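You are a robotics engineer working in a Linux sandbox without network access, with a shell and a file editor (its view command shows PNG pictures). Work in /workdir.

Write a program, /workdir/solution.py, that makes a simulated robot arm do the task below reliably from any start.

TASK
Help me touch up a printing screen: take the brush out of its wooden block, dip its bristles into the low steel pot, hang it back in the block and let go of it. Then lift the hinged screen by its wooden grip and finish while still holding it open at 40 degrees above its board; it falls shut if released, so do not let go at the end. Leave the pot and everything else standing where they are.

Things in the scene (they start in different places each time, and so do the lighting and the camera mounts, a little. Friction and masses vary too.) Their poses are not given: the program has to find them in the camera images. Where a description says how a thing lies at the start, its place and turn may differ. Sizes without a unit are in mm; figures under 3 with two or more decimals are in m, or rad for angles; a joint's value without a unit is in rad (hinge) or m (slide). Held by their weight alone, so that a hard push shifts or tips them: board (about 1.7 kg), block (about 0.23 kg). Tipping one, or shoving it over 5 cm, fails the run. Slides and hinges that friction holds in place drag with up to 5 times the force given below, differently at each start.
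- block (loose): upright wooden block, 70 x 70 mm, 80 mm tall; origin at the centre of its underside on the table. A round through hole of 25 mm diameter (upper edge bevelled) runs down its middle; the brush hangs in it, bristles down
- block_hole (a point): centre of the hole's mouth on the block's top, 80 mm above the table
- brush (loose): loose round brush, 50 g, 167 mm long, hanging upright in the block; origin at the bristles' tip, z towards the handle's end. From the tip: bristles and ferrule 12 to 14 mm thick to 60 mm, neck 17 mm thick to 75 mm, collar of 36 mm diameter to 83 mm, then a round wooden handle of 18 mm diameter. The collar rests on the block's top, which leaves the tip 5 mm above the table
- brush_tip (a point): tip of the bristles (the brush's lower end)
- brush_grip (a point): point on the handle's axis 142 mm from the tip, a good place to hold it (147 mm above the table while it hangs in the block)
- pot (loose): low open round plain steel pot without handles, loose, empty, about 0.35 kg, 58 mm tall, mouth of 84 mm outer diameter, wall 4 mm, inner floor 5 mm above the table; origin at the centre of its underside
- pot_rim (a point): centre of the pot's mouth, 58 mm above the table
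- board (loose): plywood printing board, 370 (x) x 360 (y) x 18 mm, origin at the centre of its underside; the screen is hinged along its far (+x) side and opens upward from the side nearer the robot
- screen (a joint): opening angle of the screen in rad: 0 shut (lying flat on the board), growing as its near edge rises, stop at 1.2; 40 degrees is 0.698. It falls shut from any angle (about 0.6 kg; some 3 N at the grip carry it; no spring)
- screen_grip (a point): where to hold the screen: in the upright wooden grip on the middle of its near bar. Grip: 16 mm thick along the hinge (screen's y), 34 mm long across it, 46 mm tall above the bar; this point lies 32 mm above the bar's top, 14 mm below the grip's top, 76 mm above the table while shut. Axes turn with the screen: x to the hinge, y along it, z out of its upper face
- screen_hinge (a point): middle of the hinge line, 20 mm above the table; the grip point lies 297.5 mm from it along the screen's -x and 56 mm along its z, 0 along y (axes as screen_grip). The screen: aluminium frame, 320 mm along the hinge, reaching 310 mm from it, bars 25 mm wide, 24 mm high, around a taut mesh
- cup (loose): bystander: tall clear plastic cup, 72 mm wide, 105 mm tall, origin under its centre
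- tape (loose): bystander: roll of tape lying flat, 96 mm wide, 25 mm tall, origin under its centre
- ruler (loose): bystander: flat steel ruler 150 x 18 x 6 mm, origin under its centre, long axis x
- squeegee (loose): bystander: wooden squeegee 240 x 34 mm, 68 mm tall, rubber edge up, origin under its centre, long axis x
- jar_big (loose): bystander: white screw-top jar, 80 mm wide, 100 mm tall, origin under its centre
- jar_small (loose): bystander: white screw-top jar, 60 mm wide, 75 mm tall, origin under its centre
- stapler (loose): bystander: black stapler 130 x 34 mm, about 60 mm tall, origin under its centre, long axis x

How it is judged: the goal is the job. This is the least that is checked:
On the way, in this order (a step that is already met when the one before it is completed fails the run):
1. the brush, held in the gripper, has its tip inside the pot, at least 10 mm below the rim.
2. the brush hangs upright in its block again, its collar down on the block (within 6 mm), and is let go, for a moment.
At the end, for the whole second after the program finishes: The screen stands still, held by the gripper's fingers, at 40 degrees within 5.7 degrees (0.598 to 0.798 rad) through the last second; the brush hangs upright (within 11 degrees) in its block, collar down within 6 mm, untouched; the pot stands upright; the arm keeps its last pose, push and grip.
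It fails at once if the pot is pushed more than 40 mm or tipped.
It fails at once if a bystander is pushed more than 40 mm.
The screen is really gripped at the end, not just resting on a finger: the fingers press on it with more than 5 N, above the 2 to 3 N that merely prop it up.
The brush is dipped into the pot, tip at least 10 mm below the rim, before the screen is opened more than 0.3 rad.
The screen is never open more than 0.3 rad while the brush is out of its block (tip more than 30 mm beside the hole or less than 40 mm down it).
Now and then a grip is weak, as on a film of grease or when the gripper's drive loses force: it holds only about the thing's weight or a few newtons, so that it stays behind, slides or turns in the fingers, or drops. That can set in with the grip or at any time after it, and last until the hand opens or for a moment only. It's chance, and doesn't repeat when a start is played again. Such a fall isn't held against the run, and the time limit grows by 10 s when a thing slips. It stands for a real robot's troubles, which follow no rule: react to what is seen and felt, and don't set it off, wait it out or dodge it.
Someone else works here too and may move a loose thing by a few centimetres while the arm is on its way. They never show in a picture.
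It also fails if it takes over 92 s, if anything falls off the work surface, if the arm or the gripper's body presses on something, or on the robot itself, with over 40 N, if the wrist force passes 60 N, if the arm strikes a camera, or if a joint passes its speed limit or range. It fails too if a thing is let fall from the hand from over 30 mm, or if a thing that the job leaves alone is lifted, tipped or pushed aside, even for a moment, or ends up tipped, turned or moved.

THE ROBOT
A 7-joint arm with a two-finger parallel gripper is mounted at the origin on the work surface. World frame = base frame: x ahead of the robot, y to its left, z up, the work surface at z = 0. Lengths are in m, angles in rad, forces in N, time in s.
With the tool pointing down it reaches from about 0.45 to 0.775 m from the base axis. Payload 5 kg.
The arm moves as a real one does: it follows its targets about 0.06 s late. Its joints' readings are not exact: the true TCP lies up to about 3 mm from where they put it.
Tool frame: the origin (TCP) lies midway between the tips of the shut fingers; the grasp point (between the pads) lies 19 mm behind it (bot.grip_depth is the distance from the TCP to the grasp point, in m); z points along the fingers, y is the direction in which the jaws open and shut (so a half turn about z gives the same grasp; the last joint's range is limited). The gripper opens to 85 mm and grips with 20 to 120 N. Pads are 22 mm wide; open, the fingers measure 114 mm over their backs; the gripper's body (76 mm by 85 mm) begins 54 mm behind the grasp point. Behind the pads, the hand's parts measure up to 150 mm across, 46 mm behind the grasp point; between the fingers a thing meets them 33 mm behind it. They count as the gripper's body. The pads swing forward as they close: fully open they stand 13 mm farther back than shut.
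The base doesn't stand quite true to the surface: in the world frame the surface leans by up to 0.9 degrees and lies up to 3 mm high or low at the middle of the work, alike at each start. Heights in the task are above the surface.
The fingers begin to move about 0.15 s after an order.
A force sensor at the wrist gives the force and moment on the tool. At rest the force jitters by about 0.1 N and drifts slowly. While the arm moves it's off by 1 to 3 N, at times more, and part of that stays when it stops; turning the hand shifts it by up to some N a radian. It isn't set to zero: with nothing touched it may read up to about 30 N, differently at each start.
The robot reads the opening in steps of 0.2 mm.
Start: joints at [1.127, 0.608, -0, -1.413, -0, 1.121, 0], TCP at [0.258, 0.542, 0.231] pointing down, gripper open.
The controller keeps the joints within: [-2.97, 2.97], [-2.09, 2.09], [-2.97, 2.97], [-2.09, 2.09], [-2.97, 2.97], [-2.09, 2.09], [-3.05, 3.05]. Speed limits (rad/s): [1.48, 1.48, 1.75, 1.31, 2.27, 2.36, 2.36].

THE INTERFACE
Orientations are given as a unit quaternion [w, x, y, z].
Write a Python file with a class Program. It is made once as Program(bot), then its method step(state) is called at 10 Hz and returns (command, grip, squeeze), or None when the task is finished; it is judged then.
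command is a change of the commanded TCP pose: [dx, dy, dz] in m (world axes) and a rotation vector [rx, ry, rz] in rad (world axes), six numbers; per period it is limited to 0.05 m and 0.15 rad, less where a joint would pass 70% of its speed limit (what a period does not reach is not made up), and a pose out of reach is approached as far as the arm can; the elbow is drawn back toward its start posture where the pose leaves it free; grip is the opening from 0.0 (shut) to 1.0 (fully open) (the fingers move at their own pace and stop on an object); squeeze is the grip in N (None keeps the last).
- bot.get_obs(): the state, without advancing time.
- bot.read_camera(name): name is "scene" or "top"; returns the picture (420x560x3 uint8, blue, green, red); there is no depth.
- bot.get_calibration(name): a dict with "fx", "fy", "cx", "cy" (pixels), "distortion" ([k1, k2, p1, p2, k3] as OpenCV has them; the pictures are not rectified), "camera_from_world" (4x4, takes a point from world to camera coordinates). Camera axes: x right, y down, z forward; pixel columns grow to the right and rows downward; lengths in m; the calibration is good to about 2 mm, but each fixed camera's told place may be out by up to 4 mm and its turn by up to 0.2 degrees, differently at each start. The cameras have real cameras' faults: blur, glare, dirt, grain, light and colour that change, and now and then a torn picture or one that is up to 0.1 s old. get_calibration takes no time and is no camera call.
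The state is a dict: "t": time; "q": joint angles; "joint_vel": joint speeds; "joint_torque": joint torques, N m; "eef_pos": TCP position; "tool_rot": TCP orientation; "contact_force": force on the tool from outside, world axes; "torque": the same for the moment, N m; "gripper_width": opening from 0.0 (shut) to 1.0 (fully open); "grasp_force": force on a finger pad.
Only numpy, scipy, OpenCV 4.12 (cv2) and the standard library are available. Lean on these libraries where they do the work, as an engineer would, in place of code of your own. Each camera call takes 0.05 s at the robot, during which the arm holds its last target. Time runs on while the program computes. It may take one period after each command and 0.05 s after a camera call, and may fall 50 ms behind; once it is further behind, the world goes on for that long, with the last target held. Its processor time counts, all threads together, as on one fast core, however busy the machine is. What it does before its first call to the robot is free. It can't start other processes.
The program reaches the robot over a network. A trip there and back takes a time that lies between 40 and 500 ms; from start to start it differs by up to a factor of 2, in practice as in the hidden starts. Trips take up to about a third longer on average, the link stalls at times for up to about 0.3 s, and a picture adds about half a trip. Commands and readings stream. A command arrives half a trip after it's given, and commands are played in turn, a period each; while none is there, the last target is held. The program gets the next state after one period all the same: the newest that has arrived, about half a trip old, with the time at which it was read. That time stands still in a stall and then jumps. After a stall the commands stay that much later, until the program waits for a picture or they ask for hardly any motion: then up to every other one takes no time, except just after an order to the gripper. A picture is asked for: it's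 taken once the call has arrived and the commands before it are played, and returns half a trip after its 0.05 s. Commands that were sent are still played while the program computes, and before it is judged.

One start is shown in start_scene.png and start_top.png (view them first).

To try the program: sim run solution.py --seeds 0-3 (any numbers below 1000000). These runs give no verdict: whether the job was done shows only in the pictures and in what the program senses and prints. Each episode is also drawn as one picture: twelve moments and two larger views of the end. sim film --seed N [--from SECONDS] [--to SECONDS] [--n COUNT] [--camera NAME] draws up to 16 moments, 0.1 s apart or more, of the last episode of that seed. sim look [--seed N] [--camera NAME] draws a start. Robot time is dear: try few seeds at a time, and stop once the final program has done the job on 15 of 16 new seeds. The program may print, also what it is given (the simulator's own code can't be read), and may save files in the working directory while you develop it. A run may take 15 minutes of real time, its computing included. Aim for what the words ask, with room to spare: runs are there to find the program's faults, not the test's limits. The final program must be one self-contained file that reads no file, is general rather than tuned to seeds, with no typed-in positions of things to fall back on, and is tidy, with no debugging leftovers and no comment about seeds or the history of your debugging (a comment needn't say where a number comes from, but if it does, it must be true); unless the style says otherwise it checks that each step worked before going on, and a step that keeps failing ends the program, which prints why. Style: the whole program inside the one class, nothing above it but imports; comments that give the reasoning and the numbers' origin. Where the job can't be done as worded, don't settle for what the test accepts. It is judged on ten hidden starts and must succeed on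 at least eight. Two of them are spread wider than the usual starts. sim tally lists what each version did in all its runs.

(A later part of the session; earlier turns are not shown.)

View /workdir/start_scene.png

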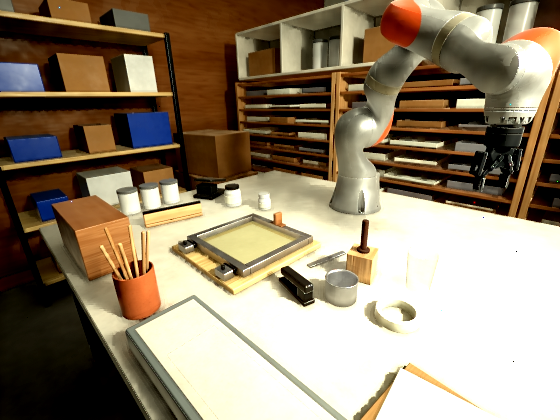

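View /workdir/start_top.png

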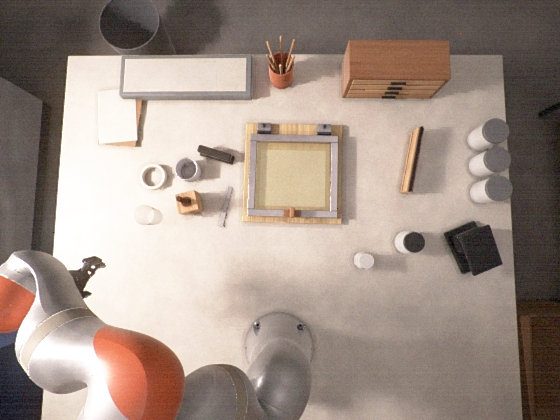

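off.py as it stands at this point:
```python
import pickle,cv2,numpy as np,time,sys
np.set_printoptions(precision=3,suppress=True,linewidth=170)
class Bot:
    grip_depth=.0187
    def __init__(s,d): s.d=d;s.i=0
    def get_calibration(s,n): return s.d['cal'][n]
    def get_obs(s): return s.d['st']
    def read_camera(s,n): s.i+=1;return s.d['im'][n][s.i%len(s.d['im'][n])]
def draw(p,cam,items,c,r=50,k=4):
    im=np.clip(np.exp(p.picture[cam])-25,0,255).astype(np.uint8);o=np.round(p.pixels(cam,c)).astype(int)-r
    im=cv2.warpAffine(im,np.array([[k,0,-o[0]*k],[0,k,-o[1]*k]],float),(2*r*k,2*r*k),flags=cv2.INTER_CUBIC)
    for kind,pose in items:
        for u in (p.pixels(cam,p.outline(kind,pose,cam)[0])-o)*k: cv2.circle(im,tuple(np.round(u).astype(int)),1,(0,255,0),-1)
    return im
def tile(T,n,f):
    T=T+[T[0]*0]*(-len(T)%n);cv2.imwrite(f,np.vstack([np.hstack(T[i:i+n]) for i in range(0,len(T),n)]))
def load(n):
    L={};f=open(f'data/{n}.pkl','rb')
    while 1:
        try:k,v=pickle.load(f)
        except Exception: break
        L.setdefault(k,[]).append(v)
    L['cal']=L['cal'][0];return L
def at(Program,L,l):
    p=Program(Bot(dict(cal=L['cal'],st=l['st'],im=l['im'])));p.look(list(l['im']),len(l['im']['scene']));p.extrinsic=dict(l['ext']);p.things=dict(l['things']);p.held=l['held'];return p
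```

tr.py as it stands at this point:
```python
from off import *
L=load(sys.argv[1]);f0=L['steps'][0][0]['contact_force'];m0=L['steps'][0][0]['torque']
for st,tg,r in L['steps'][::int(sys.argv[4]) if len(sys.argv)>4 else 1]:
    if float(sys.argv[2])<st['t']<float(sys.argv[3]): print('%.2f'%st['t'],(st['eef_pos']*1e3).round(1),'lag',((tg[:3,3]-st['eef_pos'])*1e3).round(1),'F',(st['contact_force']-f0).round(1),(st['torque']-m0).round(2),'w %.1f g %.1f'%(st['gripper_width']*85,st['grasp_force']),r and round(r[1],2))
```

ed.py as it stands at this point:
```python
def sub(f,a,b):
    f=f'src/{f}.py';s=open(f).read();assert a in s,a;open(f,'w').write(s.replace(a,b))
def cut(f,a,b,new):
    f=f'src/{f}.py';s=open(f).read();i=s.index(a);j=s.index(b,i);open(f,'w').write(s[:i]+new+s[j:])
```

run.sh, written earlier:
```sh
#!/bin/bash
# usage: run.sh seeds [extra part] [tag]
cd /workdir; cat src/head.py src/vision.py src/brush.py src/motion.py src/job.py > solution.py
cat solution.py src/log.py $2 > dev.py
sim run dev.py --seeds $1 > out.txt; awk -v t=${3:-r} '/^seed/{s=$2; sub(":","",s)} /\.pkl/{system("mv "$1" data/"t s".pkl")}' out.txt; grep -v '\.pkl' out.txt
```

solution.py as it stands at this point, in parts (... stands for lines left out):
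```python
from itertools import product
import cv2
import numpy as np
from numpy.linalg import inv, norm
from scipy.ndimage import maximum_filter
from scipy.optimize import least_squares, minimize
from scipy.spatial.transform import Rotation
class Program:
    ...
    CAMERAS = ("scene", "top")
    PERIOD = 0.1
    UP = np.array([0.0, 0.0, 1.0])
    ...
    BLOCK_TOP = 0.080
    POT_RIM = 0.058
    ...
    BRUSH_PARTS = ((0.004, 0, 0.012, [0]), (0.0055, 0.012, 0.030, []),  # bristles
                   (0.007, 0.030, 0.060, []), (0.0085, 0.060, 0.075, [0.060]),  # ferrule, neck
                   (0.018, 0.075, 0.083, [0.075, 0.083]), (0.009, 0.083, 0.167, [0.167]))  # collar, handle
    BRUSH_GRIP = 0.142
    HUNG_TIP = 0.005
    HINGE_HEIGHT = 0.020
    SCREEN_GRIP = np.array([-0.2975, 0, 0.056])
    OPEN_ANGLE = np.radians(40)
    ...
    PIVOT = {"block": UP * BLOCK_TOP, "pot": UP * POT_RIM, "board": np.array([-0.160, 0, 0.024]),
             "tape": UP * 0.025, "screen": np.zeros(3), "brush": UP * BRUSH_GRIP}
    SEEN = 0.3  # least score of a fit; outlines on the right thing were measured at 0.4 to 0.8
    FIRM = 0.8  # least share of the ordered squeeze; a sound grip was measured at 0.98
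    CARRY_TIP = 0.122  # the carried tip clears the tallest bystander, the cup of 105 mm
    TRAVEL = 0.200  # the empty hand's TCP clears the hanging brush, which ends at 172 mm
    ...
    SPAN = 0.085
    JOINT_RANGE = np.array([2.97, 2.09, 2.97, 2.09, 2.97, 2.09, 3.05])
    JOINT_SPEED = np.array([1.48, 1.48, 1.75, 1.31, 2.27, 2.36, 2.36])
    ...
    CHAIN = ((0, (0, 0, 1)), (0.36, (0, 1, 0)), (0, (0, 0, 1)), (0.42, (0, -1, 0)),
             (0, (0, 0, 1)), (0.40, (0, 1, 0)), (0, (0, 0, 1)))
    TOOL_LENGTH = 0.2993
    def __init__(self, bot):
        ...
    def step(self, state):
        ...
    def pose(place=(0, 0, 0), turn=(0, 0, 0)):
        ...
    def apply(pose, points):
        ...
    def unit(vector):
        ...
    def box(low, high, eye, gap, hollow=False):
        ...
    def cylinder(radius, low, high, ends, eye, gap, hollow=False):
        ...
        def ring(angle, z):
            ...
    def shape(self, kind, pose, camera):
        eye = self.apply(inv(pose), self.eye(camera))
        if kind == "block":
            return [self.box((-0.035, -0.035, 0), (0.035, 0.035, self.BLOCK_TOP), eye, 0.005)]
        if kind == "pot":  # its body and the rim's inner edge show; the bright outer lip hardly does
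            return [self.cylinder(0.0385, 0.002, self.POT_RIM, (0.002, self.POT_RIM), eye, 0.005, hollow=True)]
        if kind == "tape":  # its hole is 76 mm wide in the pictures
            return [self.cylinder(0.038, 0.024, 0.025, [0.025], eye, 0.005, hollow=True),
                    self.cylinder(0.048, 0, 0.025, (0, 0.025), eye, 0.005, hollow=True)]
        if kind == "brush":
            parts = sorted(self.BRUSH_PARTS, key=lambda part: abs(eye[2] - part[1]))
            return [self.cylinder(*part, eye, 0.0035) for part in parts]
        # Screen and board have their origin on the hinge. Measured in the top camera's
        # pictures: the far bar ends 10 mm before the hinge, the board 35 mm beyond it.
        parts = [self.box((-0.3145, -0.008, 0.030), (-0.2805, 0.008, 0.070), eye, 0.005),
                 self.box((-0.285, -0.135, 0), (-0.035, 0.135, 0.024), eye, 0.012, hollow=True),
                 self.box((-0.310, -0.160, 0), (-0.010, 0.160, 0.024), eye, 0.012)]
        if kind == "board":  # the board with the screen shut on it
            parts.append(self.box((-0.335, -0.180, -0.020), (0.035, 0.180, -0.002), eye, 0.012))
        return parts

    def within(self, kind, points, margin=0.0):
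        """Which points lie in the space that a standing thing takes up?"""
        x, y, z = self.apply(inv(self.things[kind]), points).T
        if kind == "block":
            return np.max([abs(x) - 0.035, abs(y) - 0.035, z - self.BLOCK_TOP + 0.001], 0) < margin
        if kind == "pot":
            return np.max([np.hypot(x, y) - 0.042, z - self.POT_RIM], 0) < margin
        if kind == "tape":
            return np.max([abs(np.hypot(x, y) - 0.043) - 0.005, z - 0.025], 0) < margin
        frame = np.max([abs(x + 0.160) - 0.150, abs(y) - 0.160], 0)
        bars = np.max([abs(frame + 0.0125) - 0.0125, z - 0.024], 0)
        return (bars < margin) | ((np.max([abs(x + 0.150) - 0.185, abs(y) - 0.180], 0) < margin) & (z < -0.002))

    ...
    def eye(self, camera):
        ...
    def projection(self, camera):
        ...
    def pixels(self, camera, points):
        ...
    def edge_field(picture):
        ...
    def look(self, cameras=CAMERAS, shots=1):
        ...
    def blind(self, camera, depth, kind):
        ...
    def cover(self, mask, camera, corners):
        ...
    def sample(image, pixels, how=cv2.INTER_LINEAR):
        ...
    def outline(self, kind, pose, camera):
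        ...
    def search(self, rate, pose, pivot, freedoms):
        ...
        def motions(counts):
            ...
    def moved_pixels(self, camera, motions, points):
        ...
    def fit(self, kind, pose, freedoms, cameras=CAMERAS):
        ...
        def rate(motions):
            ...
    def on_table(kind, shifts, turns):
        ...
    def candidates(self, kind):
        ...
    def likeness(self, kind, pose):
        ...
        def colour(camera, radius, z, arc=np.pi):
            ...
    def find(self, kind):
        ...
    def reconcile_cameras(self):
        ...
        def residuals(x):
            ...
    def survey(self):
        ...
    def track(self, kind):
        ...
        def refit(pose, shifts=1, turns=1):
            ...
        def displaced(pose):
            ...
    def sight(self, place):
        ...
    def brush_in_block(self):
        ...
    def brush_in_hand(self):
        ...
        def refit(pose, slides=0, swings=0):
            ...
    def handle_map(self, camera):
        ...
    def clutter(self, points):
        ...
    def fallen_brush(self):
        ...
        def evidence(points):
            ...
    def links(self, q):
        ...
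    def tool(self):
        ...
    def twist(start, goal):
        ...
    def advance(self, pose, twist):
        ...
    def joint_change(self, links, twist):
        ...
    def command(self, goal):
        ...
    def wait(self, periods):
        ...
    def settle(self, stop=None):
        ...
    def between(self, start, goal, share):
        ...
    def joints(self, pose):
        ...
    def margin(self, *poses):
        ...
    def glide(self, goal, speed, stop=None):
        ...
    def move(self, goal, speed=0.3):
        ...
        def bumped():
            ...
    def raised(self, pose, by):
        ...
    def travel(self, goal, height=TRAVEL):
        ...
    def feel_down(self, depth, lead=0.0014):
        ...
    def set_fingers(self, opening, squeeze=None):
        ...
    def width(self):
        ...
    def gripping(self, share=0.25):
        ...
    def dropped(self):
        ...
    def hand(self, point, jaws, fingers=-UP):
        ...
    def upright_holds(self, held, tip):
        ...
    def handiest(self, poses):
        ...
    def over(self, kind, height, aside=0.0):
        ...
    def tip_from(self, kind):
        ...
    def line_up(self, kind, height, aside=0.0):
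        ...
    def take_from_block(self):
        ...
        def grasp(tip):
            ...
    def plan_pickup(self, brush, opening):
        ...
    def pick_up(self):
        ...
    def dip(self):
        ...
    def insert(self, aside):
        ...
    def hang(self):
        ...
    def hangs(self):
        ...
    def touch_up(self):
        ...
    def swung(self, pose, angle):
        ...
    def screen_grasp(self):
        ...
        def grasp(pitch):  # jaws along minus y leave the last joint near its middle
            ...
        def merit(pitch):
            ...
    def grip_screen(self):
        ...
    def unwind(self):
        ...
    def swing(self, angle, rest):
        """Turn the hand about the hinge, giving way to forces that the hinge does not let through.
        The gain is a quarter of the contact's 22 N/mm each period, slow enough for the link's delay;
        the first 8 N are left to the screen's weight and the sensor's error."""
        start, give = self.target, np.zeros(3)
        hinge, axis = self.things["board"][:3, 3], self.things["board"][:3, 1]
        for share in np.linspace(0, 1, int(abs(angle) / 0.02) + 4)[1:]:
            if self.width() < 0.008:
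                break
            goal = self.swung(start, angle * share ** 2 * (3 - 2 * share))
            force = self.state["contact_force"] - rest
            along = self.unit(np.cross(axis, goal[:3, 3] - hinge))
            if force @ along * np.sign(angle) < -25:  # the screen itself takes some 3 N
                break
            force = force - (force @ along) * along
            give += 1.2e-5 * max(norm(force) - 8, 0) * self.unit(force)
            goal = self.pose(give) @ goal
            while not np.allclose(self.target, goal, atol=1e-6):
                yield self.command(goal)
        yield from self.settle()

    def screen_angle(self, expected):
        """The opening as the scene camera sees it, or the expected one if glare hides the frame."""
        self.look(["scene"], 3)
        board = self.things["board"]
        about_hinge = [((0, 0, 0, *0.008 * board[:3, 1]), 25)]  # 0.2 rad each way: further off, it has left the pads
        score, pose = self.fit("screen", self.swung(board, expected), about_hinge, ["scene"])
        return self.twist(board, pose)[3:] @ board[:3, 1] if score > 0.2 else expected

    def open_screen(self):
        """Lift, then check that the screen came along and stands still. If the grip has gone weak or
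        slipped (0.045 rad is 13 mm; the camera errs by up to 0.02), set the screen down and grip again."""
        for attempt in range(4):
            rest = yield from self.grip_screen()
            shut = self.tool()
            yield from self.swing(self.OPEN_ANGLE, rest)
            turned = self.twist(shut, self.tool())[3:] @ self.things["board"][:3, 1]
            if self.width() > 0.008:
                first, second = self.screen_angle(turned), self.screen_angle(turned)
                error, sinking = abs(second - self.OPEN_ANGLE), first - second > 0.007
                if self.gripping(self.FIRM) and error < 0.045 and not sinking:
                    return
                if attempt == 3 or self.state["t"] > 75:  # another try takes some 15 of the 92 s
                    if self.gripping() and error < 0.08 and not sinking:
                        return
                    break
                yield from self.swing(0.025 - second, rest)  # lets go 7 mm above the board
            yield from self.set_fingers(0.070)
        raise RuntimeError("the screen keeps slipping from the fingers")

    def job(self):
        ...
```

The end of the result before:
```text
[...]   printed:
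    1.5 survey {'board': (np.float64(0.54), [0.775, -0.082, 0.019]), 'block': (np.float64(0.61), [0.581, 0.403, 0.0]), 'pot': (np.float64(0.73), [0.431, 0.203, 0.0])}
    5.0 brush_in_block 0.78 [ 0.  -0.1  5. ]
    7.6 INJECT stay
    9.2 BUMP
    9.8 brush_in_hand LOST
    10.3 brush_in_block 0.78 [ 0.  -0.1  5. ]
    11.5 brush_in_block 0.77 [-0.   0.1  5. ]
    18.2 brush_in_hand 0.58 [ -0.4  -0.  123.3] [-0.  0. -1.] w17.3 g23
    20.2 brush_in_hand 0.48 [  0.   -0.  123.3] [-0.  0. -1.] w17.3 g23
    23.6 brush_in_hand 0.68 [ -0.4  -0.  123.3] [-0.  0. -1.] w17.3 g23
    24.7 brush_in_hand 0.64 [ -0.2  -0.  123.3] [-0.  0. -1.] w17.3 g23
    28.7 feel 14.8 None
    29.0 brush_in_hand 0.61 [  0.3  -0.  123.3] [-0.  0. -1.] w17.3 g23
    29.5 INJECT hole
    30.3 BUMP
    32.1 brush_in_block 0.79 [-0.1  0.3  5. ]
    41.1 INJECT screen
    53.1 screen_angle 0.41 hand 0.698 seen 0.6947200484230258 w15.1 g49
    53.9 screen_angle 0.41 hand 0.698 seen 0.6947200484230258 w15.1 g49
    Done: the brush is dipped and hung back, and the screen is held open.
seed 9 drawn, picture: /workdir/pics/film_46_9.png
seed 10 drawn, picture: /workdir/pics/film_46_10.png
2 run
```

```bash
cd /workdir; cat > t7.py <<'E'
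from off import *
from solution import Program
T=[]
for n in sys.argv[1:]:
    L=load(n);p=at(Program,L,L['looks'][-1]);B=p.things['board'];a=p.screen_angle(.698)
    s,q=p.fit('screen',p.swung(B,.698),[((0,0,0,*.008*B[:3,1]),8),((.002,0,0,0,0,0),4),((0,.002,0,0,0,0),4)],['scene']);t=p.twist(B,q)
    print(n,'%.3f'%a,'free xy: %.2f %.3f'%(s,t[3:]@B[:3,1]),t[:2]*1e3,'yaw %.2f'%B[1,0],np.array([p.fit('screen',p.swung(B,x),[((1e-9,0,0,0,0,0),0)],['scene'])[0] for x in np.arange(.6,.78,.02)]).round(2))
    if len(T)<4:T+=[draw(p,'scene',[('screen',p.swung(B,x))],p.apply(B,[-.12,0,.1]),80,5) for x in(.698,a)]
tile(T,2,'pics/a.png')
E
python3 t7.py e9 d13 r0 r1 r2 r3 r4 r5 d7 d8 d11 d14 e10
```

View /workdir/pics/a.png

```text
e9 0.660 free xy: 0.55 0.720 [-14.853  -3.369] yaw 0.27 [0.23 0.27 0.32 0.34 0.33 0.31 0.29 0.32 0.33 0.28]
d13 0.681 free xy: 0.55 0.712 [-10.102   0.025] yaw -0.09 [0.25 0.24 0.26 0.3  0.34 0.31 0.29 0.23 0.22 0.23]
r0 0.697 free xy: 0.56 0.714 [-4.279  2.585] yaw -0.33 [0.21 0.26 0.32 0.37 0.41 0.46 0.35 0.23 0.16 0.18]
r1 0.678 free xy: 0.55 0.709 [-8.666  2.248] yaw 0.14 [0.27 0.26 0.3  0.37 0.39 0.38 0.31 0.27 0.23 0.2 ]
r2 0.690 free xy: 0.59 0.721 [-9.638  3.82 ] yaw -0.15 [0.24 0.29 0.31 0.33 0.37 0.36 0.26 0.2  0.2  0.2 ]
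r3 0.707 free xy: 0.62 0.711 [-8.851 -4.212] yaw -0.05 [0.26 0.3  0.33 0.36 0.42 0.49 0.46 0.36 0.3  0.26]
r4 0.697 free xy: 0.61 0.715 [-0.358  5.883] yaw -0.35 [0.29 0.36 0.41 0.48 0.53 0.57 0.49 0.36 0.28 0.27]
r5 0.694 free xy: 0.62 0.711 [-8.024 -0.304] yaw -0.30 [0.27 0.32 0.35 0.38 0.45 0.47 0.37 0.26 0.26 0.25]
d7 0.696 free xy: 0.60 0.701 [-2.376 -0.27 ] yaw -0.16 [0.28 0.34 0.38 0.45 0.53 0.58 0.49 0.39 0.31 0.31]
d8 0.712 free xy: 0.51 0.722 [-12.23   -3.361] yaw 0.33 [0.24 0.26 0.28 0.29 0.3  0.31 0.31 0.29 0.28 0.24]
d11 0.698 free xy: 0.61 0.703 [-3.338  0.083] yaw -0.33 [0.27 0.33 0.4  0.47 0.53 0.59 0.53 0.41 0.34 0.34]
d14 0.693 free xy: 0.57 0.706 [-8.853 -1.812] yaw 0.18 [0.27 0.29 0.3  0.37 0.42 0.43 0.37 0.32 0.29 0.24]
e10 0.694 free xy: 0.63 0.717 [-8.455  1.934] yaw -0.11 [0.25 0.27 0.3  0.34 0.39 0.4  0.33 0.25 0.21 0.22]
```

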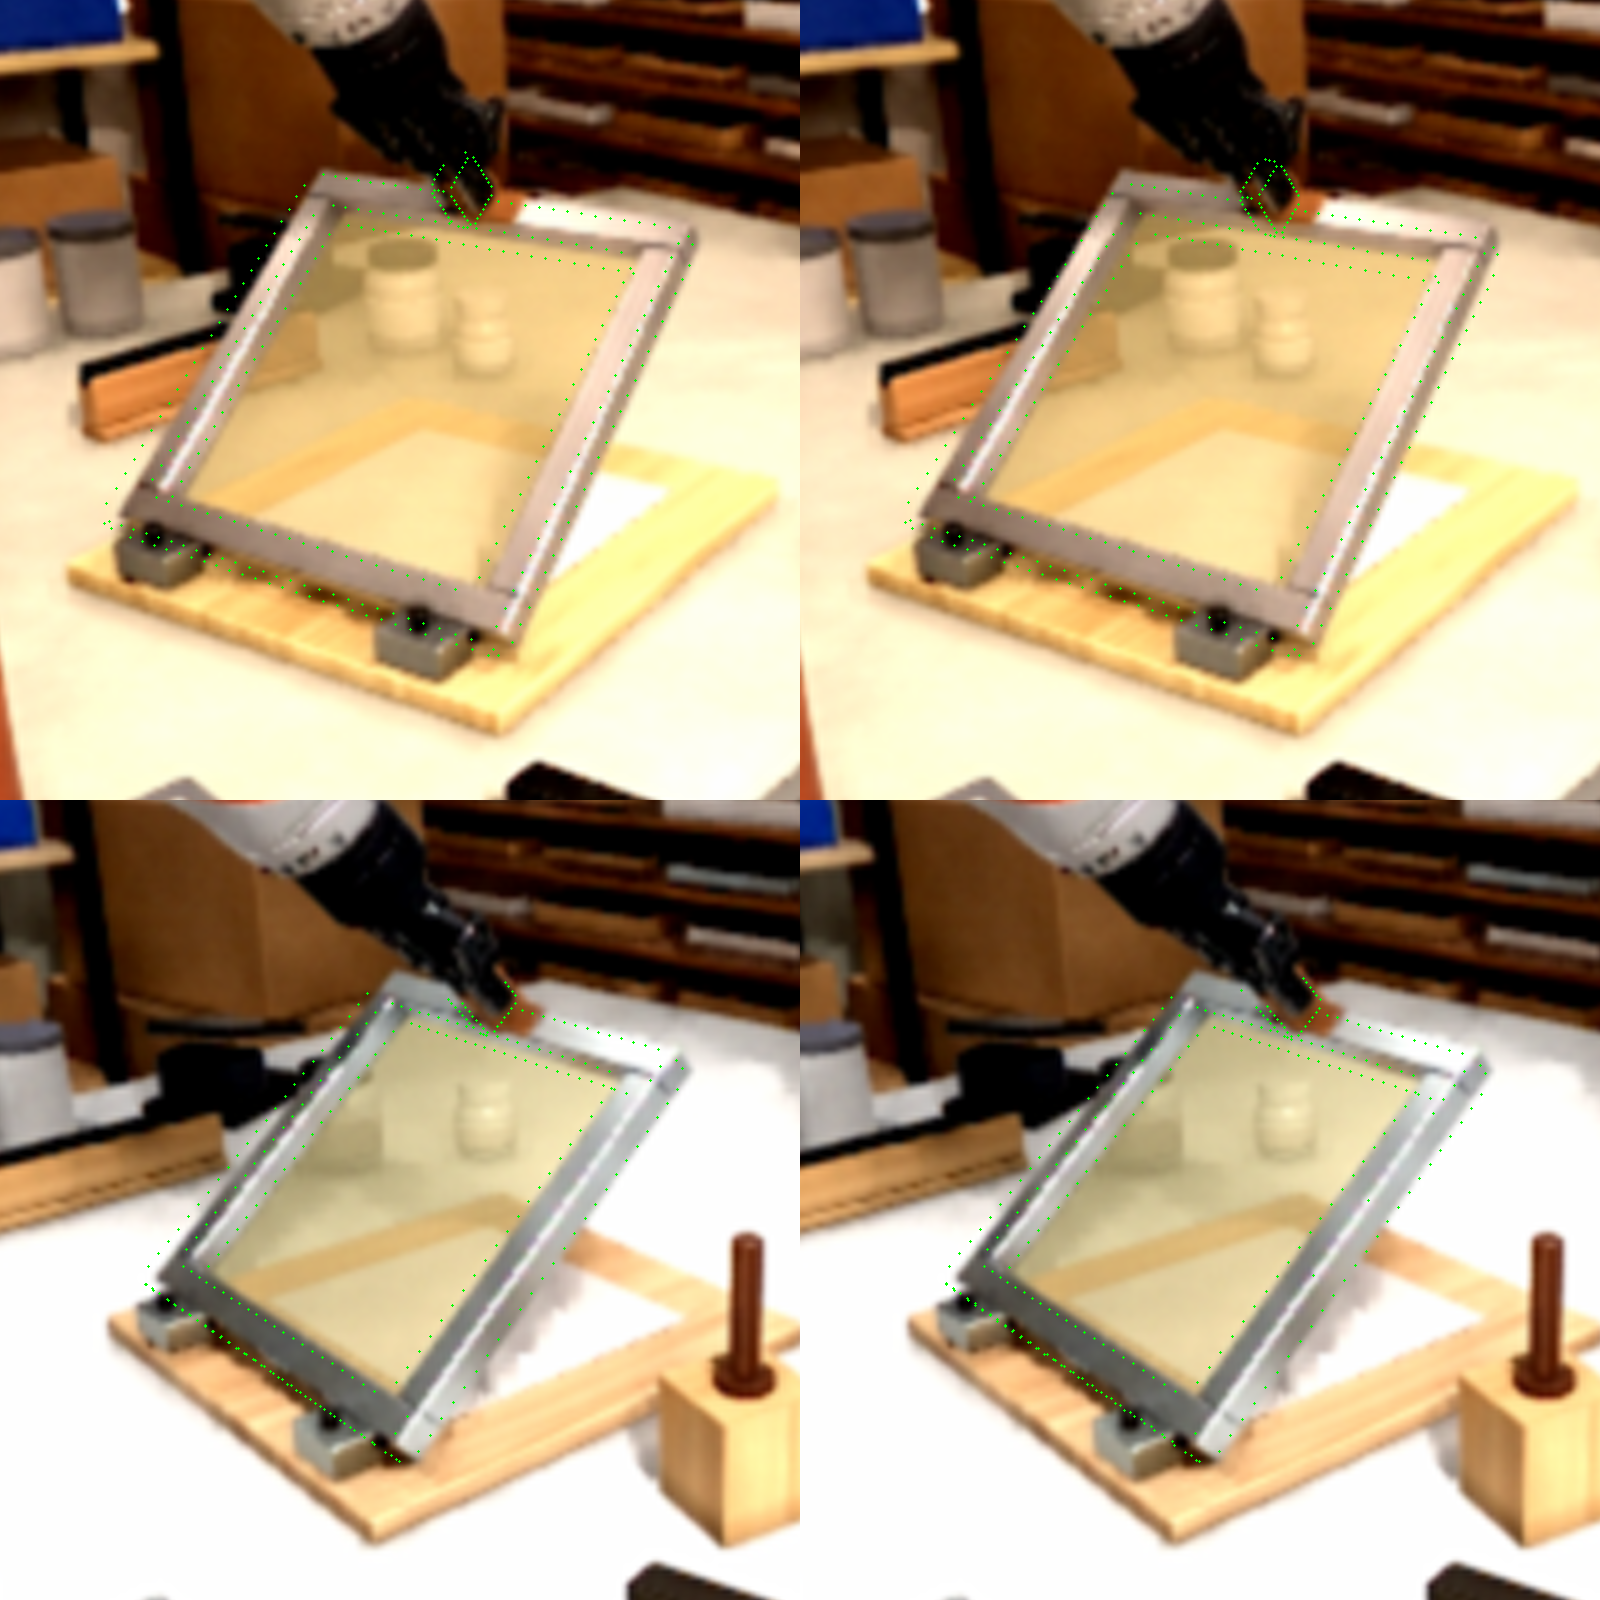

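```bash
cd /workdir; python3 tr.py e9 37.5 44 3; cat > t8.py <<'E'
from off import *
from solution import Program
o=Program.shape
Program.shape=lambda s,k,p,c:o(s,'board',p,c)[-1:] if k=='base' else o(s,k,p,c)
Program.PIVOT['base']=Program.PIVOT['board']
T=[]
for n in sys.argv[1:]:
    L=load(n);print(n,end=' ');I=[]
    for l,a in((L['looks'][-3],0),(L['looks'][-1],.698)):
        p=at(Program,L,l);B=p.things['board'];x,y,z=B[:3,:3].T
        s,q=p.fit('base',B,p.on_table('board',3,1),['scene']);print('base %.2f'%s,(p.twist(B,q)[:3]@B[:3,:3]*1e3).round(1)[:2],end=' ')
        s,q=p.fit('screen',p.swung(B,a),[((*.002*x,0,0,0),5),((*.002*z,0,0,0),5)],['scene']);print('scr xz %.2f'%s,(p.twist(B,q)[:3]@B[:3,:3]*1e3).round(1)[::2],end=' | ')
        I.append(draw(p,'scene',[],p.apply(B,[-.12,0,0]),75,5))
    print(B[2,3].round(4))
    if len(T)<4:T.append(np.dstack([I[0][...,0],I[1][...,0],I[1][...,0]]))
tile(T,2,'pics/a.png')
E
python3 t8.py e9 d13 r1 r2 r0 r3 r4 r5 d7 d8 d11 d14 e10
```

View /workdir/pics/a.png

```text
37.86 [ 481.3 -126.8   57. ] lag [-0. -0. -0.] F [-0.1 -0.1 -0.5] [-0.14  0.09  0.08] w 66.5 g 0.0 0.0
38.16 [ 481.3 -126.8   57. ] lag [-0.  0. -0.] F [-1.5 -7.9  2.8] [-2.61 -0.08 -0.13] w 22.1 g 7.2 0.0
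38.46 [ 481.5 -127.    57.2] lag [0.1 0.2 1.5] F [-1.6 -2.4  8.7] [-0.07  0.24 -0.12] w 15.3 g 48.6 0.0
38.76 [ 481.6 -126.8   59.5] lag [1.1 0.4 7.7] F [ 1.6 -2.7 -4.5] [-0.15 -0.22 -0.16] w 15.3 g 48.7 0.0
39.06 [ 483.1 -126.3   68.7] lag [ 2.4  0.7 12.8] F [ 1.5 -2.4 -4.7] [-0.07 -0.25 -0.15] w 15.3 g 48.7 0.0
39.36 [ 486.  -125.5   83.7] lag [ 4.   1.2 16.5] F [ 2.1 -1.6 -5.5] [ 0.04 -0.27 -0.12] w 15.3 g 48.7 0.0
39.66 [ 490.7 -124.   102.7] lag [ 6.1  1.7 19. ] F [ 2.1 -1.8 -6.4] [ 0.14 -0.27 -0.1 ] w 15.3 g 48.7 0.0
39.96 [ 497.8 -121.9  124.3] lag [ 8.2  2.3 20. ] F [ 1.6 -1.  -6.4] [ 0.26 -0.27 -0.06] w 15.3 g 48.7 0.0
40.26 [ 507.2 -119.1  147. ] lag [10.   2.8 19.8] F [ 1.3 -1.4 -7.9] [ 0.37 -0.24 -0.04] w 15.3 g 48.7 0.0
40.56 [ 518.7 -115.8  169.2] lag [11.1  3.2 18.3] F [ 2.2 -0.1 -9.1] [ 0.5  -0.5  -0.06] w 15.3 g 48.9 0.0
40.86 [ 531.5 -112.1  189.9] lag [11.3  3.4 15.7] F [-0.2 -0.3 -0.7] [ 0.02 -0.43  0.08] w 22.1 g 0.0 0.0
41.16 [ 544.5 -108.3  207.6] lag [2.6 0.8 3.3] F [-0.  -0.7  0.2] [ 0.05 -0.48  0.06] w 0.0 g 0.0 0.0
41.46 [ 547.  -107.5  210.9] lag [-0. -0. -0.] F [-0.6 -0.6 -0.9] [ 0.04 -0.5   0.07] w 0.0 g 0.0 0.82
41.76 [ 547.  -107.5  210.9] lag [-0. -0. -0.] F [-0.4 -0.5 -1. ] [ 0.05 -0.51  0.08] w 18.2 g 0.0 0.82
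42.06 [ 547.1 -107.5  210.9] lag [-0. -0. -0.] F [-0.4 -0.6 -1.1] [ 0.05 -0.51  0.07] w 62.6 g 0.0 0.82
42.36 [ 546.2 -107.7  210.5] lag [-7.8 -2.6 -1.1] F [ 0.2 -0.2 -1.7] [ 0.04 -0.52  0.07] w 70.0 g 0.0 0.82
42.66 [ 536.4 -110.9  208.9] lag [-13.   -4.1  -1.9] F [ 1.4  0.6 -0.6] [ 0.06 -0.49  0.07] w 70.0 g 0.0 0.82
42.96 [ 521.7 -115.5  206.8] lag [-13.8  -4.   -2.3] F [ 0.  -0.   0.5] [-0.03 -0.27  0.07] w 70.0 g 0.0 0.82
43.26 [ 505.7 -120.2  204.1] lag [-14.7  -4.1  -2.4] F [ 0.8 -0.1 -0.5] [-0.05 -0.18  0.06] w 70.0 g 0.0 0.82
43.56 [ 490.  -124.6  201.6] lag [-8.7 -2.2 -1.6] F [-2.6 -1.4 -1.5] [-0.14  0.08  0.09] w 70.0 g 0.0 0.82
43.86 [ 481.3 -127.   197.6] lag [  0.    0.2 -44.1] F [-1.6 -0.3  0.7] [-0.15  0.09  0.07] w 70.0 g 0.0 0.82
e9 base 0.59 [2.8 4.5] scr xz 0.62 [-5.5 -0. ] | base 0.52 [-2.9  5.8] scr xz 0.53 [-12.4   2.5] | 0.0175
d13 base 0.58 [3.8 4.5] scr xz 0.51 [-2.3  0.7] | base 0.55 [-1.3  4.8] scr xz 0.54 [-7.8  1.4] | 0.0202
r1 base 0.62 [-0.1 -1. ] scr xz 0.57 [-2.8 -1. ] | base 0.60 [-2.3  6.3] scr xz 0.55 [-10.5  -0.6] | 0.0177
r2 base 0.57 [9.5 4.1] scr xz 0.50 [-4.7 -0.4] | base 0.60 [-1.8 10.4] scr xz 0.58 [-7.4  1.8] | 0.0173
r0 base 0.50 [3.5 5.4] scr xz 0.47 [-2.2 -0.1] | base 0.53 [-0.6  5.4] scr xz 0.54 [-3.4  1.7] | 0.0209
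r3 base 0.63 [  4.3 -10.3] scr xz 0.61 [-2.6 -0.4] | base 0.57 [-0.3 -1.5] scr xz 0.60 [-4.7  3.1] | 0.0186
r4 base 0.57 [  7.  -13.2] scr xz 0.56 [-0.9 -1. ] | base 0.59 [6.5 7.9] scr xz 0.60 [-2.2  0.5] | 0.0201
r5 base 0.56 [7.9 7.5] scr xz 0.52 [ 0.  -0.1] | base 0.66 [1.5 8. ] scr xz 0.60 [-5.6  2.7] | 0.0199
d7 base 0.57 [11.6 -3.2] scr xz 0.55 [-0.6 -1.1] | base 0.59 [ 5.5 10.1] scr xz 0.60 [-1.6  0.5] | 0.0204
d8 base 0.54 [2.5 2.8] scr xz 0.55 [-0.1  1.6] | base 0.51 [-1.8 -1.9] scr xz 0.49 [-10.5   1.8] | 0.0183
d11 base 0.59 [ 6.6 -2.2] scr xz 0.52 [-4.1 -2.1] | base 0.66 [6.4 9.2] scr xz 0.60 [-2.1  0.4] | 0.0187
d14 base 0.61 [4.6 1.1] scr xz 0.60 [-3.2  0.3] | base 0.62 [2.5 5.7] scr xz 0.57 [-8.5  0.8] | 0.0172
e10 base 0.58 [10.8 11.2] scr xz 0.58 [-4.3 -1.3] | base 0.54 [0.2 9. ] scr xz 0.60 [-6.7  1.8] | 0.0192
```

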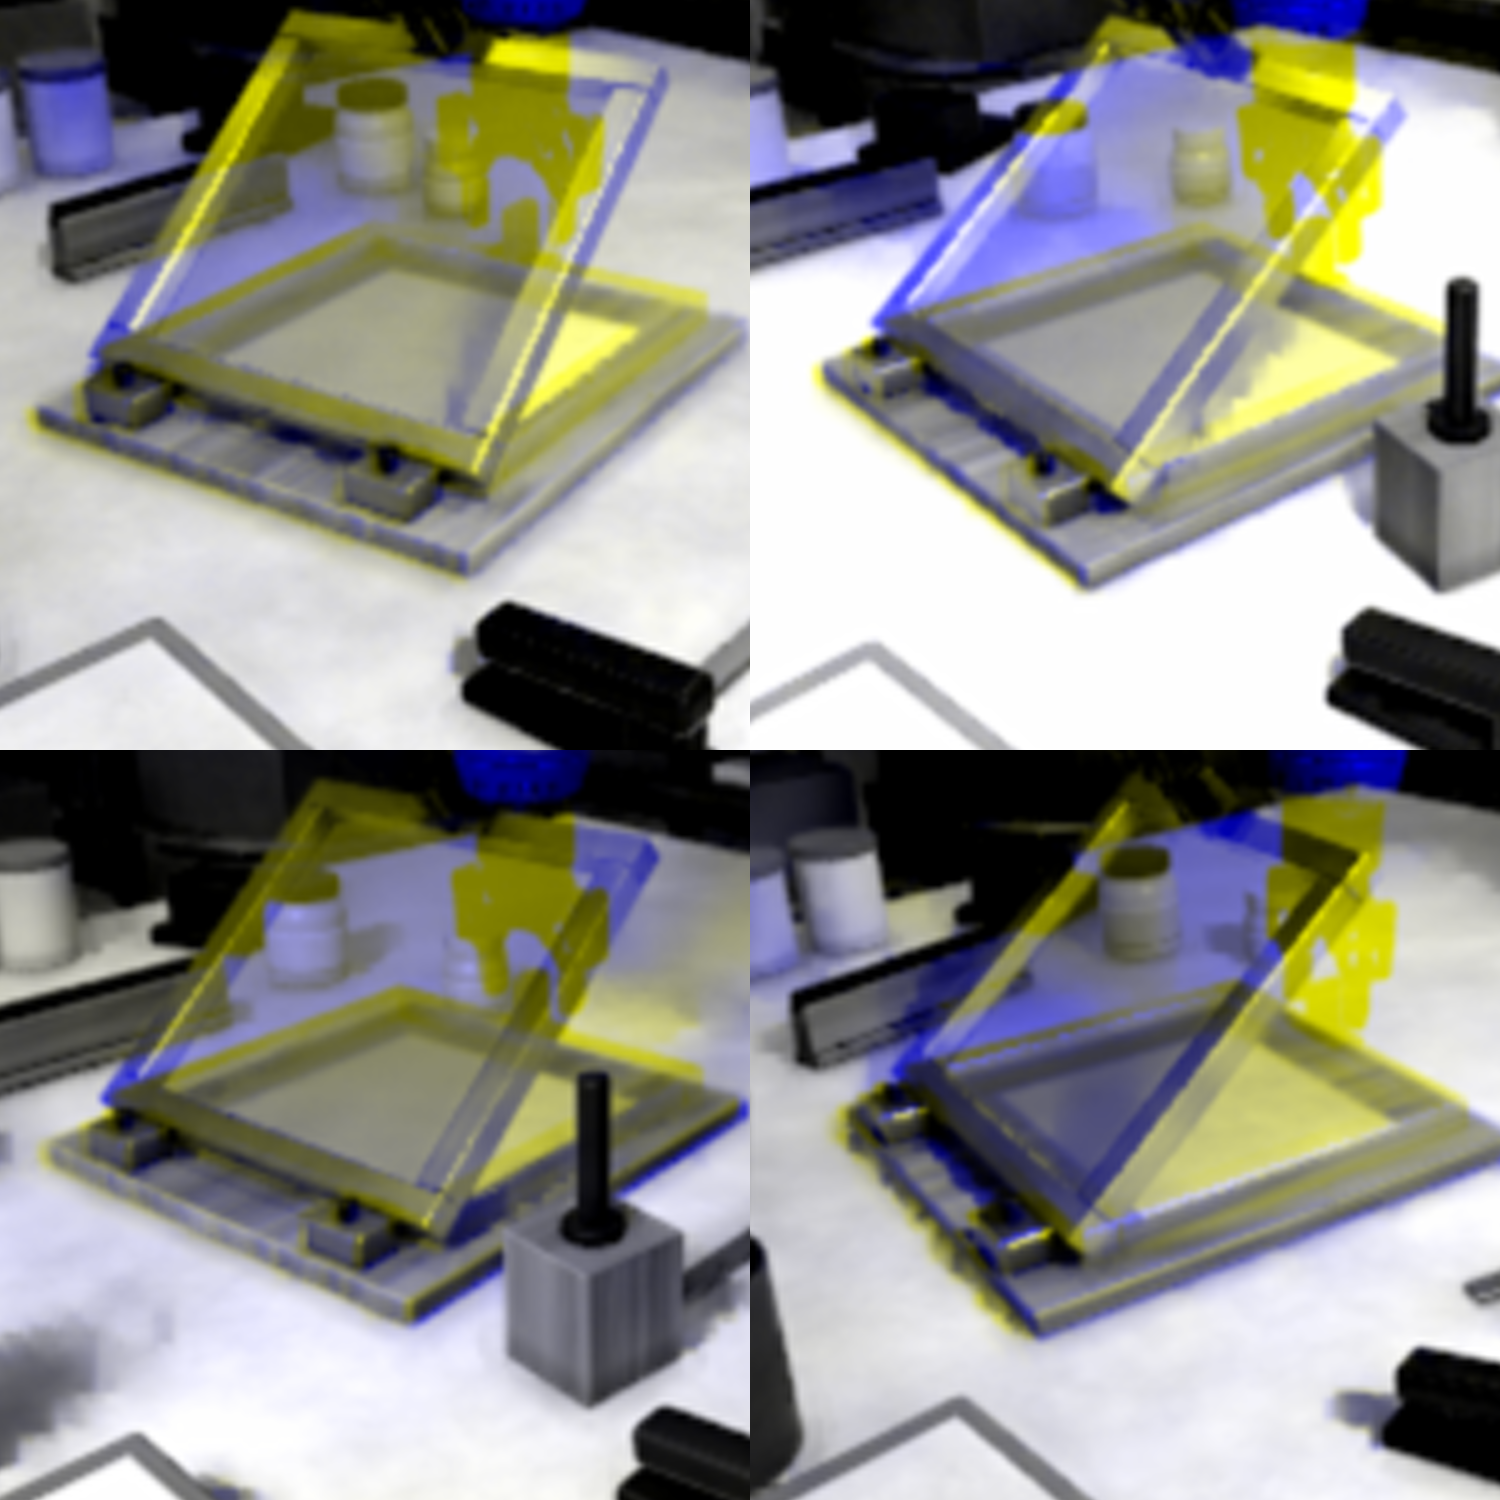

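```bash
cd /workdir; python3 - <<'E'
from ed import *
sub('vision','(-0.335, -0.180, -0.020), (0.035,','(-0.330, -0.180, -0.020), (0.040,')
sub('vision','the board 35 mm beyond','the board 40 mm beyond');sub('vision','abs(x + 0.150) - 0.185','abs(x + 0.145) - 0.185')
cut('job','        The gain is a quarter','        start, give','''        Otherwise an error in the hinge's place would drag the board. The hand yields at most 0.2 mm
        a period, slow enough for the link's delay; the first 2 N are left to the sensor's error."""
''')
sub('job','''            force = self.state["contact_force"] - rest
            along''','''            force = self.state["contact_force"] - rest + 3 * self.UP  # some 3 N carry the screen
            along''')
sub('job','  # the screen itself takes some 3 N','  # blocked')
sub('job','1.2e-5 * max(norm(force) - 8, 0) *','np.interp(norm(force), (2, 9), (0, 0.0002)) *')
cut('job','        about_hinge = ','        return self.twist(board','''        # 0.2 rad each way: further off, the grip has left the pads. The board may have crept a little.
        freedoms = [((0, 0, 0, *0.008 * board[:3, 1]), 25), ((*0.003 * board[:3, 0], 0, 0, 0), 4)]
        score, pose = self.fit("screen", self.swung(board, expected), freedoms, ["scene"])
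''')
sub('job','first - second > 0.007','first - second > 0.01')
E
./run.sh 15-18 | grep -v 'track.*\]$'; python3 t8.py r15 r16 r17 r18; for i in 15 16; do python3 tr.py r$i 0 99 5 | tail -11; done
```

```text
seed 15: ran (47.24 s, 0.97 s of it while the program computed)
  peaks (forces smoothed over 0.04 s; joint_speed as a share of its limit): {'wrist_N': 28.17, 'joint_speed': 0.54}
  printed:
    1.4 survey {'board': (np.float64(0.62), [0.738, -0.23, 0.017]), 'block': (np.float64(0.65), [0.404, 0.341, 0.001]), 'pot': (np.float64(0.68), [0.569, 0.279, 0.0])}
    4.5 brush_in_block 0.83 [ 0.2 -0.5  5. ]
    9.7 brush_in_block 0.84 [ 0.1 -0.3  5. ]
    15.1 brush_in_hand 0.66 [  0.3  -0.1 123.4] [ 0.  0. -1.] w17.0 g39
    17.7 brush_in_hand 0.54 [  1.2  -0.1 118.8] [-0.008  0.    -1.   ] w17.0 g39
    20.2 brush_in_hand 0.57 [  0.5  -0.1 123.4] [ 0.  0. -1.] w17.0 g39
    21.3 brush_in_hand 0.67 [  0.4  -0.1 123.4] [ 0.  0. -1.] w17.0 g39
    25.1 feel 14.9 None
    25.3 brush_in_hand 0.68 [  0.5  -0.1 123.4] [ 0.  0. -1.] w17.0 g39
    31.8 feel 21.2 [-0.98  -0.618 10.045]
    33.7 brush_in_block 0.84 [ 0.2 -0.4  5. ]
    45.2 screen_angle 0.62 hand 0.698 seen 0.6993669703221965 w15.3 g49
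    45.9 screen_angle 0.62 hand 0.698 seen 0.6996867945409466 w15.3 g49
    Done: the brush is dipped and hung back, and the screen is held open.
seed 16: ran (42.63 s, 0.93 s of it while the program computed)
  peaks (forces smoothed over 0.04 s; joint_speed as a share of its limit): {'wrist_N': 23.56, 'joint_speed': 0.55}; upsets: ['board was moved 20 mm at 28.2 s']
  printed:
    1.1 survey {'board': (np.float64(0.56), [0.699, -0.26, 0.015]), 'block': (np.float64(0.57), [0.527, 0.369, -0.001]), 'pot': (np.float64(0.69), [0.476, 0.244, 0.0])}
    4.3 brush_in_block 0.84 [ 0.3 -0.7  5. ]
    9.5 brush_in_hand 0.62 [  0.6  -0.  123.3] [ 0.  0. -1.] w17.0 g39
    11.3 brush_in_hand 0.57 [  0.1  -0.  123.3] [ 0.  0. -1.] w17.0 g39
    13.5 brush_in_hand 0.72 [  0.8  -0.  123.3] [ 0.  0. -1.] w17.0 g39
    14.4 brush_in_hand 0.68 [  0.6  -0.  123.3] [ 0.  0. -1.] w17.0 g39
    17.9 feel 14.8 None
    18.1 brush_in_hand 0.7 [  0.7  -0.  123.3] [ 0.  0. -1.] w17.0 g39
    24.3 feel 21.4 [-1.66  -1.373 14.848]
    26.1 brush_in_block 0.84 [ 0.2 -0.5  5. ]
    31.5 track board 0.59 [19.3 -3.6] MOVED
    40.7 screen_angle 0.57 hand 0.698 seen 0.7046768677987902 w15.3 g49
    41.3 screen_angle 0.57 hand 0.698 seen 0.7064083131112906 w15.3 g49
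    Done: the brush is dipped and hung back, and the screen is held open.
seed 17: ran (42.68 s, 0.82 s of it while the program computed)
  peaks (forces smoothed over 0.04 s; joint_speed as a share of its limit): {'wrist_N': 37.5, 'joint_speed': 0.55}
  printed:
    1.3 survey {'board': (np.float64(0.58), [0.717, -0.314, 0.017]), 'block': (np.float64(0.63), [0.388, 0.296, 0.001]), 'pot': (np.float64(0.67), [0.575, 0.281, 0.0])}
    4.5 brush_in_block 0.81 [ 0.1 -0.3  5. ]
    9.9 brush_in_hand 0.66 [  0.3   0.  123.3] [ 0. -0. -1.] w17.0 g39
    13.1 brush_in_hand 0.52 [  0.6   0.  123.3] [ 0. -0. -1.] w17.0 g39
    15.9 brush_in_hand 0.66 [  0.9   0.  123.3] [ 0. -0. -1.] w17.0 g39
    17.0 brush_in_hand 0.69 [  0.6   0.  123.3] [ 0. -0. -1.] w17.0 g39
    20.7 feel 14.9 None
    20.9 brush_in_hand 0.65 [  0.8   0.  123.3] [ 0. -0. -1.] w17.0 g39
    27.3 feel 21.3 [-2.656 -1.827 17.313]
    29.2 brush_in_block 0.82 [ 0.1 -0.2  5. ]
    40.6 screen_angle 0.58 hand 0.698 seen 0.6988234357832931 w15.3 g49
    41.3 screen_angle 0.58 hand 0.698 seen 0.6984311017989181 w15.3 g49
    Done: the brush is dipped and hung back, and the screen is held open.
seed 18: ran (43.62 s, 1.1 s of it while the program computed)
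  peaks (forces smoothed over 0.04 s; joint_speed as a share of its limit): {'wrist_N': 32.14, 'joint_speed': 0.52}; upsets: ['board was moved 35 mm at 30.5 s']
  printed:
    1.2 survey {'board': (np.float64(0.61), [0.671, -0.248, 0.018]), 'block': (np.float64(0.55), [0.45, 0.364, -0.0]), 'pot': (np.float64(0.72), [0.565, 0.333, 0.0])}
    4.8 brush_in_block 0.79 [ 0.4 -1.   5. ]
    9.8 brush_in_hand 0.71 [ -0.5  -0.1 123.4] [ 0.  0. -1.] w17.0 g39
    11.7 brush_in_hand 0.6 [ -0.3  -0.1 123.4] [ 0.  0. -1.] w17.0 g39
    13.9 brush_in_hand 0.68 [  0.5  -0.1 123.4] [ 0.  0. -1.] w17.0 g39
    14.9 brush_in_hand 0.69 [  0.3  -0.1 123.4] [ 0.  0. -1.] w17.0 g39
    18.5 feel 14.9 None
    18.7 brush_in_hand 0.64 [  0.8  -0.1 123.4] [ 0.  0. -1.] w17.0 g39
    24.9 feel 21.3 [-2.44  -2.642 18.016]
    26.7 brush_in_block 0.81 [ 0.2 -0.4  5. ]
    32.5 track board 0.64 [30.7 17.6] MOVED
    41.7 screen_angle 0.54 hand 0.698 seen 0.69749757975487 w15.3 g49
    42.3 screen_angle 0.53 hand 0.698 seen 0.6977221891298703 w15.3 g49
    Done: the brush is dipped and hung back, and the screen is held open.
seed 15 drawn, picture: /workdir/pics/film_50_15.png
seed 16 drawn, picture: /workdir/pics/film_50_16.png
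seed 17 drawn, picture: /workdir/pics/film_50_17.png
seed 18 drawn, picture: /workdir/pics/film_50_18.png
4 run
r15 base 0.69 [0.6 5.4] scr xz 0.59 [-0.7 -0.3] | base 0.73 [1.2 6.2] scr xz 0.62 [-0.7  0.3] | 0.0174
r16 base 0.58 [5.4 8.9] scr xz 0.50 [ 0.1 -0.3] | base 0.60 [2.2 7.5] scr xz 0.57 [-0.3  1.4] | 0.0153
r17 base 0.58 [1.7 1.2] scr xz 0.51 [ 0.1 -0.1] | base 0.63 [1.9 1.4] scr xz 0.58 [ 0.3 -0.7] | 0.0174
r18 base 0.69 [1.2 9.7] scr xz 0.65 [-0.8 -1.4] | base 0.69 [0.4 9.9] scr xz 0.53 [-0.6 -0.9] | 0.0182
38.57 [ 458.  -131.6   91.5] lag [ -0.1   0.  -21.8] F [0.7 0.5 1.7] [-0.05 -0.11 -0.09] w 70.0 g 0.0 0.82
39.07 [ 457.9 -131.6   57.9] lag [ 0.1 -0.  -1.2] F [ 0.4 -0.4  0.1] [-0.04 -0.08 -0.11] w 70.0 g 0.0 0.82
40.05 [ 458.  -131.6   56.7] lag [-0. -0. -0.] F [ 0.1 -0.1  0.8] [-0.05 -0.1  -0.09] w 67.6 g 0.0 0.0
40.55 [ 458.  -131.6   56.8] lag [-0.  -0.   0.3] F [-2.3 -0.5  8. ] [ 0.08  0.2  -0.08] w 15.3 g 49.2 0.0
41.05 [ 458.6 -131.8   61.4] lag [ 1.5 -0.6  9.8] F [ 1.9 -0.7 -4.1] [ 0.08 -0.57 -0.07] w 15.3 g 48.7 0.0
41.55 [ 462.6 -133.2   83. ] lag [ 4.  -1.5 17. ] F [ 2.7 -0.5 -4. ] [-0.02 -0.86 -0.06] w 15.3 g 48.8 0.0
42.05 [ 471.8 -136.5  116.3] lag [ 7.3 -2.7 20.4] F [ 2.  -0.9 -4.9] [-0.14 -1.14 -0.04] w 15.3 g 48.8 0.0
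42.55 [ 487.3 -142.   153.9] lag [10.3 -3.7 19.9] F [ 1.2 -1.7 -4.3] [-0.26 -1.34 -0.02] w 15.3 g 48.8 0.0
43.05 [ 507.6 -149.2  189.2] lag [11.4 -4.1 16.4] F [ 0.7 -2.5 -4.4] [-0.34 -1.52 -0.02] w 15.3 g 48.9 0.0
43.55 [ 528.5 -156.7  216.8] lag [ 9.3 -3.3 10.8] F [ 0.5 -3.2 -4.6] [-0.44 -1.66  0.03] w 15.3 g 49.0 0.0
44.05 [ 543.8 -162.3  233.5] lag [ 3.6 -1.3  3.9] F [ 0.3 -3.1 -3.6] [-0.42 -1.57  0.04] w 15.3 g 49.1 0.0
34.67 [ 431.  -191.1   63.4] lag [-0.  -0.  -8.8] F [-0.7  0.1  0.4] [ 0.07  0.29 -0.05] w 70.0 g 0.0 0.82
35.55 [ 431.  -191.    54.6] lag [-0. -0. -0.] F [-1.1  0.2 -0. ] [ 0.06  0.28 -0.04] w 70.0 g 0.0 0.0
36.05 [ 431.  -191.1   54.6] lag [-0. -0. -0.] F [1.2 9.6 8.2] [ 2.82 -0.62  0.06] w 18.2 g 7.3 0.0
36.55 [ 431.1 -191.    55.8] lag [ 0.7 -0.3  5.5] F [ 0.6  1.6 -2.8] [ 0.6  -0.16  0.17] w 15.3 g 48.7 0.0
37.05 [ 433.8 -191.7   72.1] lag [ 2.6 -0.7 13. ] F [ 0.6  0.4 -3.3] [ 0.41 -0.25  0.17] w 15.3 g 48.7 0.0
37.55 [ 441.2 -193.5  102.3] lag [ 5.5 -1.5 17.2] F [ 1.5  0.1 -4.1] [ 0.42 -0.49  0.14] w 15.3 g 48.8 0.0
38.05 [ 454.8 -197.   139.3] lag [ 8.5 -2.2 18. ] F [ 0.8 -1.4 -4.6] [ 0.32 -0.55  0.11] w 15.3 g 48.8 0.0
38.55 [ 474.3 -201.9  176.1] lag [10.3 -2.6 15.8] F [ 0.2 -1.1 -4.8] [ 0.29 -0.71  0.07] w 15.3 g 48.7 0.0
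39.05 [ 496.1 -207.5  206.8] lag [ 9.5 -2.4 11.4] F [-0.2 -1.2 -4.9] [ 0.23 -0.78  0.07] w 15.3 g 48.8 0.0
39.55 [ 514.5 -212.2  227.5] lag [ 5.6 -1.4  5.8] F [-1.5 -2.4 -3.9] [ 0.13 -0.72  0.14] w 15.3 g 48.9 0.0
40.05 [ 522.8 -214.3  235.6] lag [0.1 0.  0.3] F [-1.3 -2.3 -3.8] [ 0.14 -0.66  0.15] w 15.3 g 48.9 0.0
```

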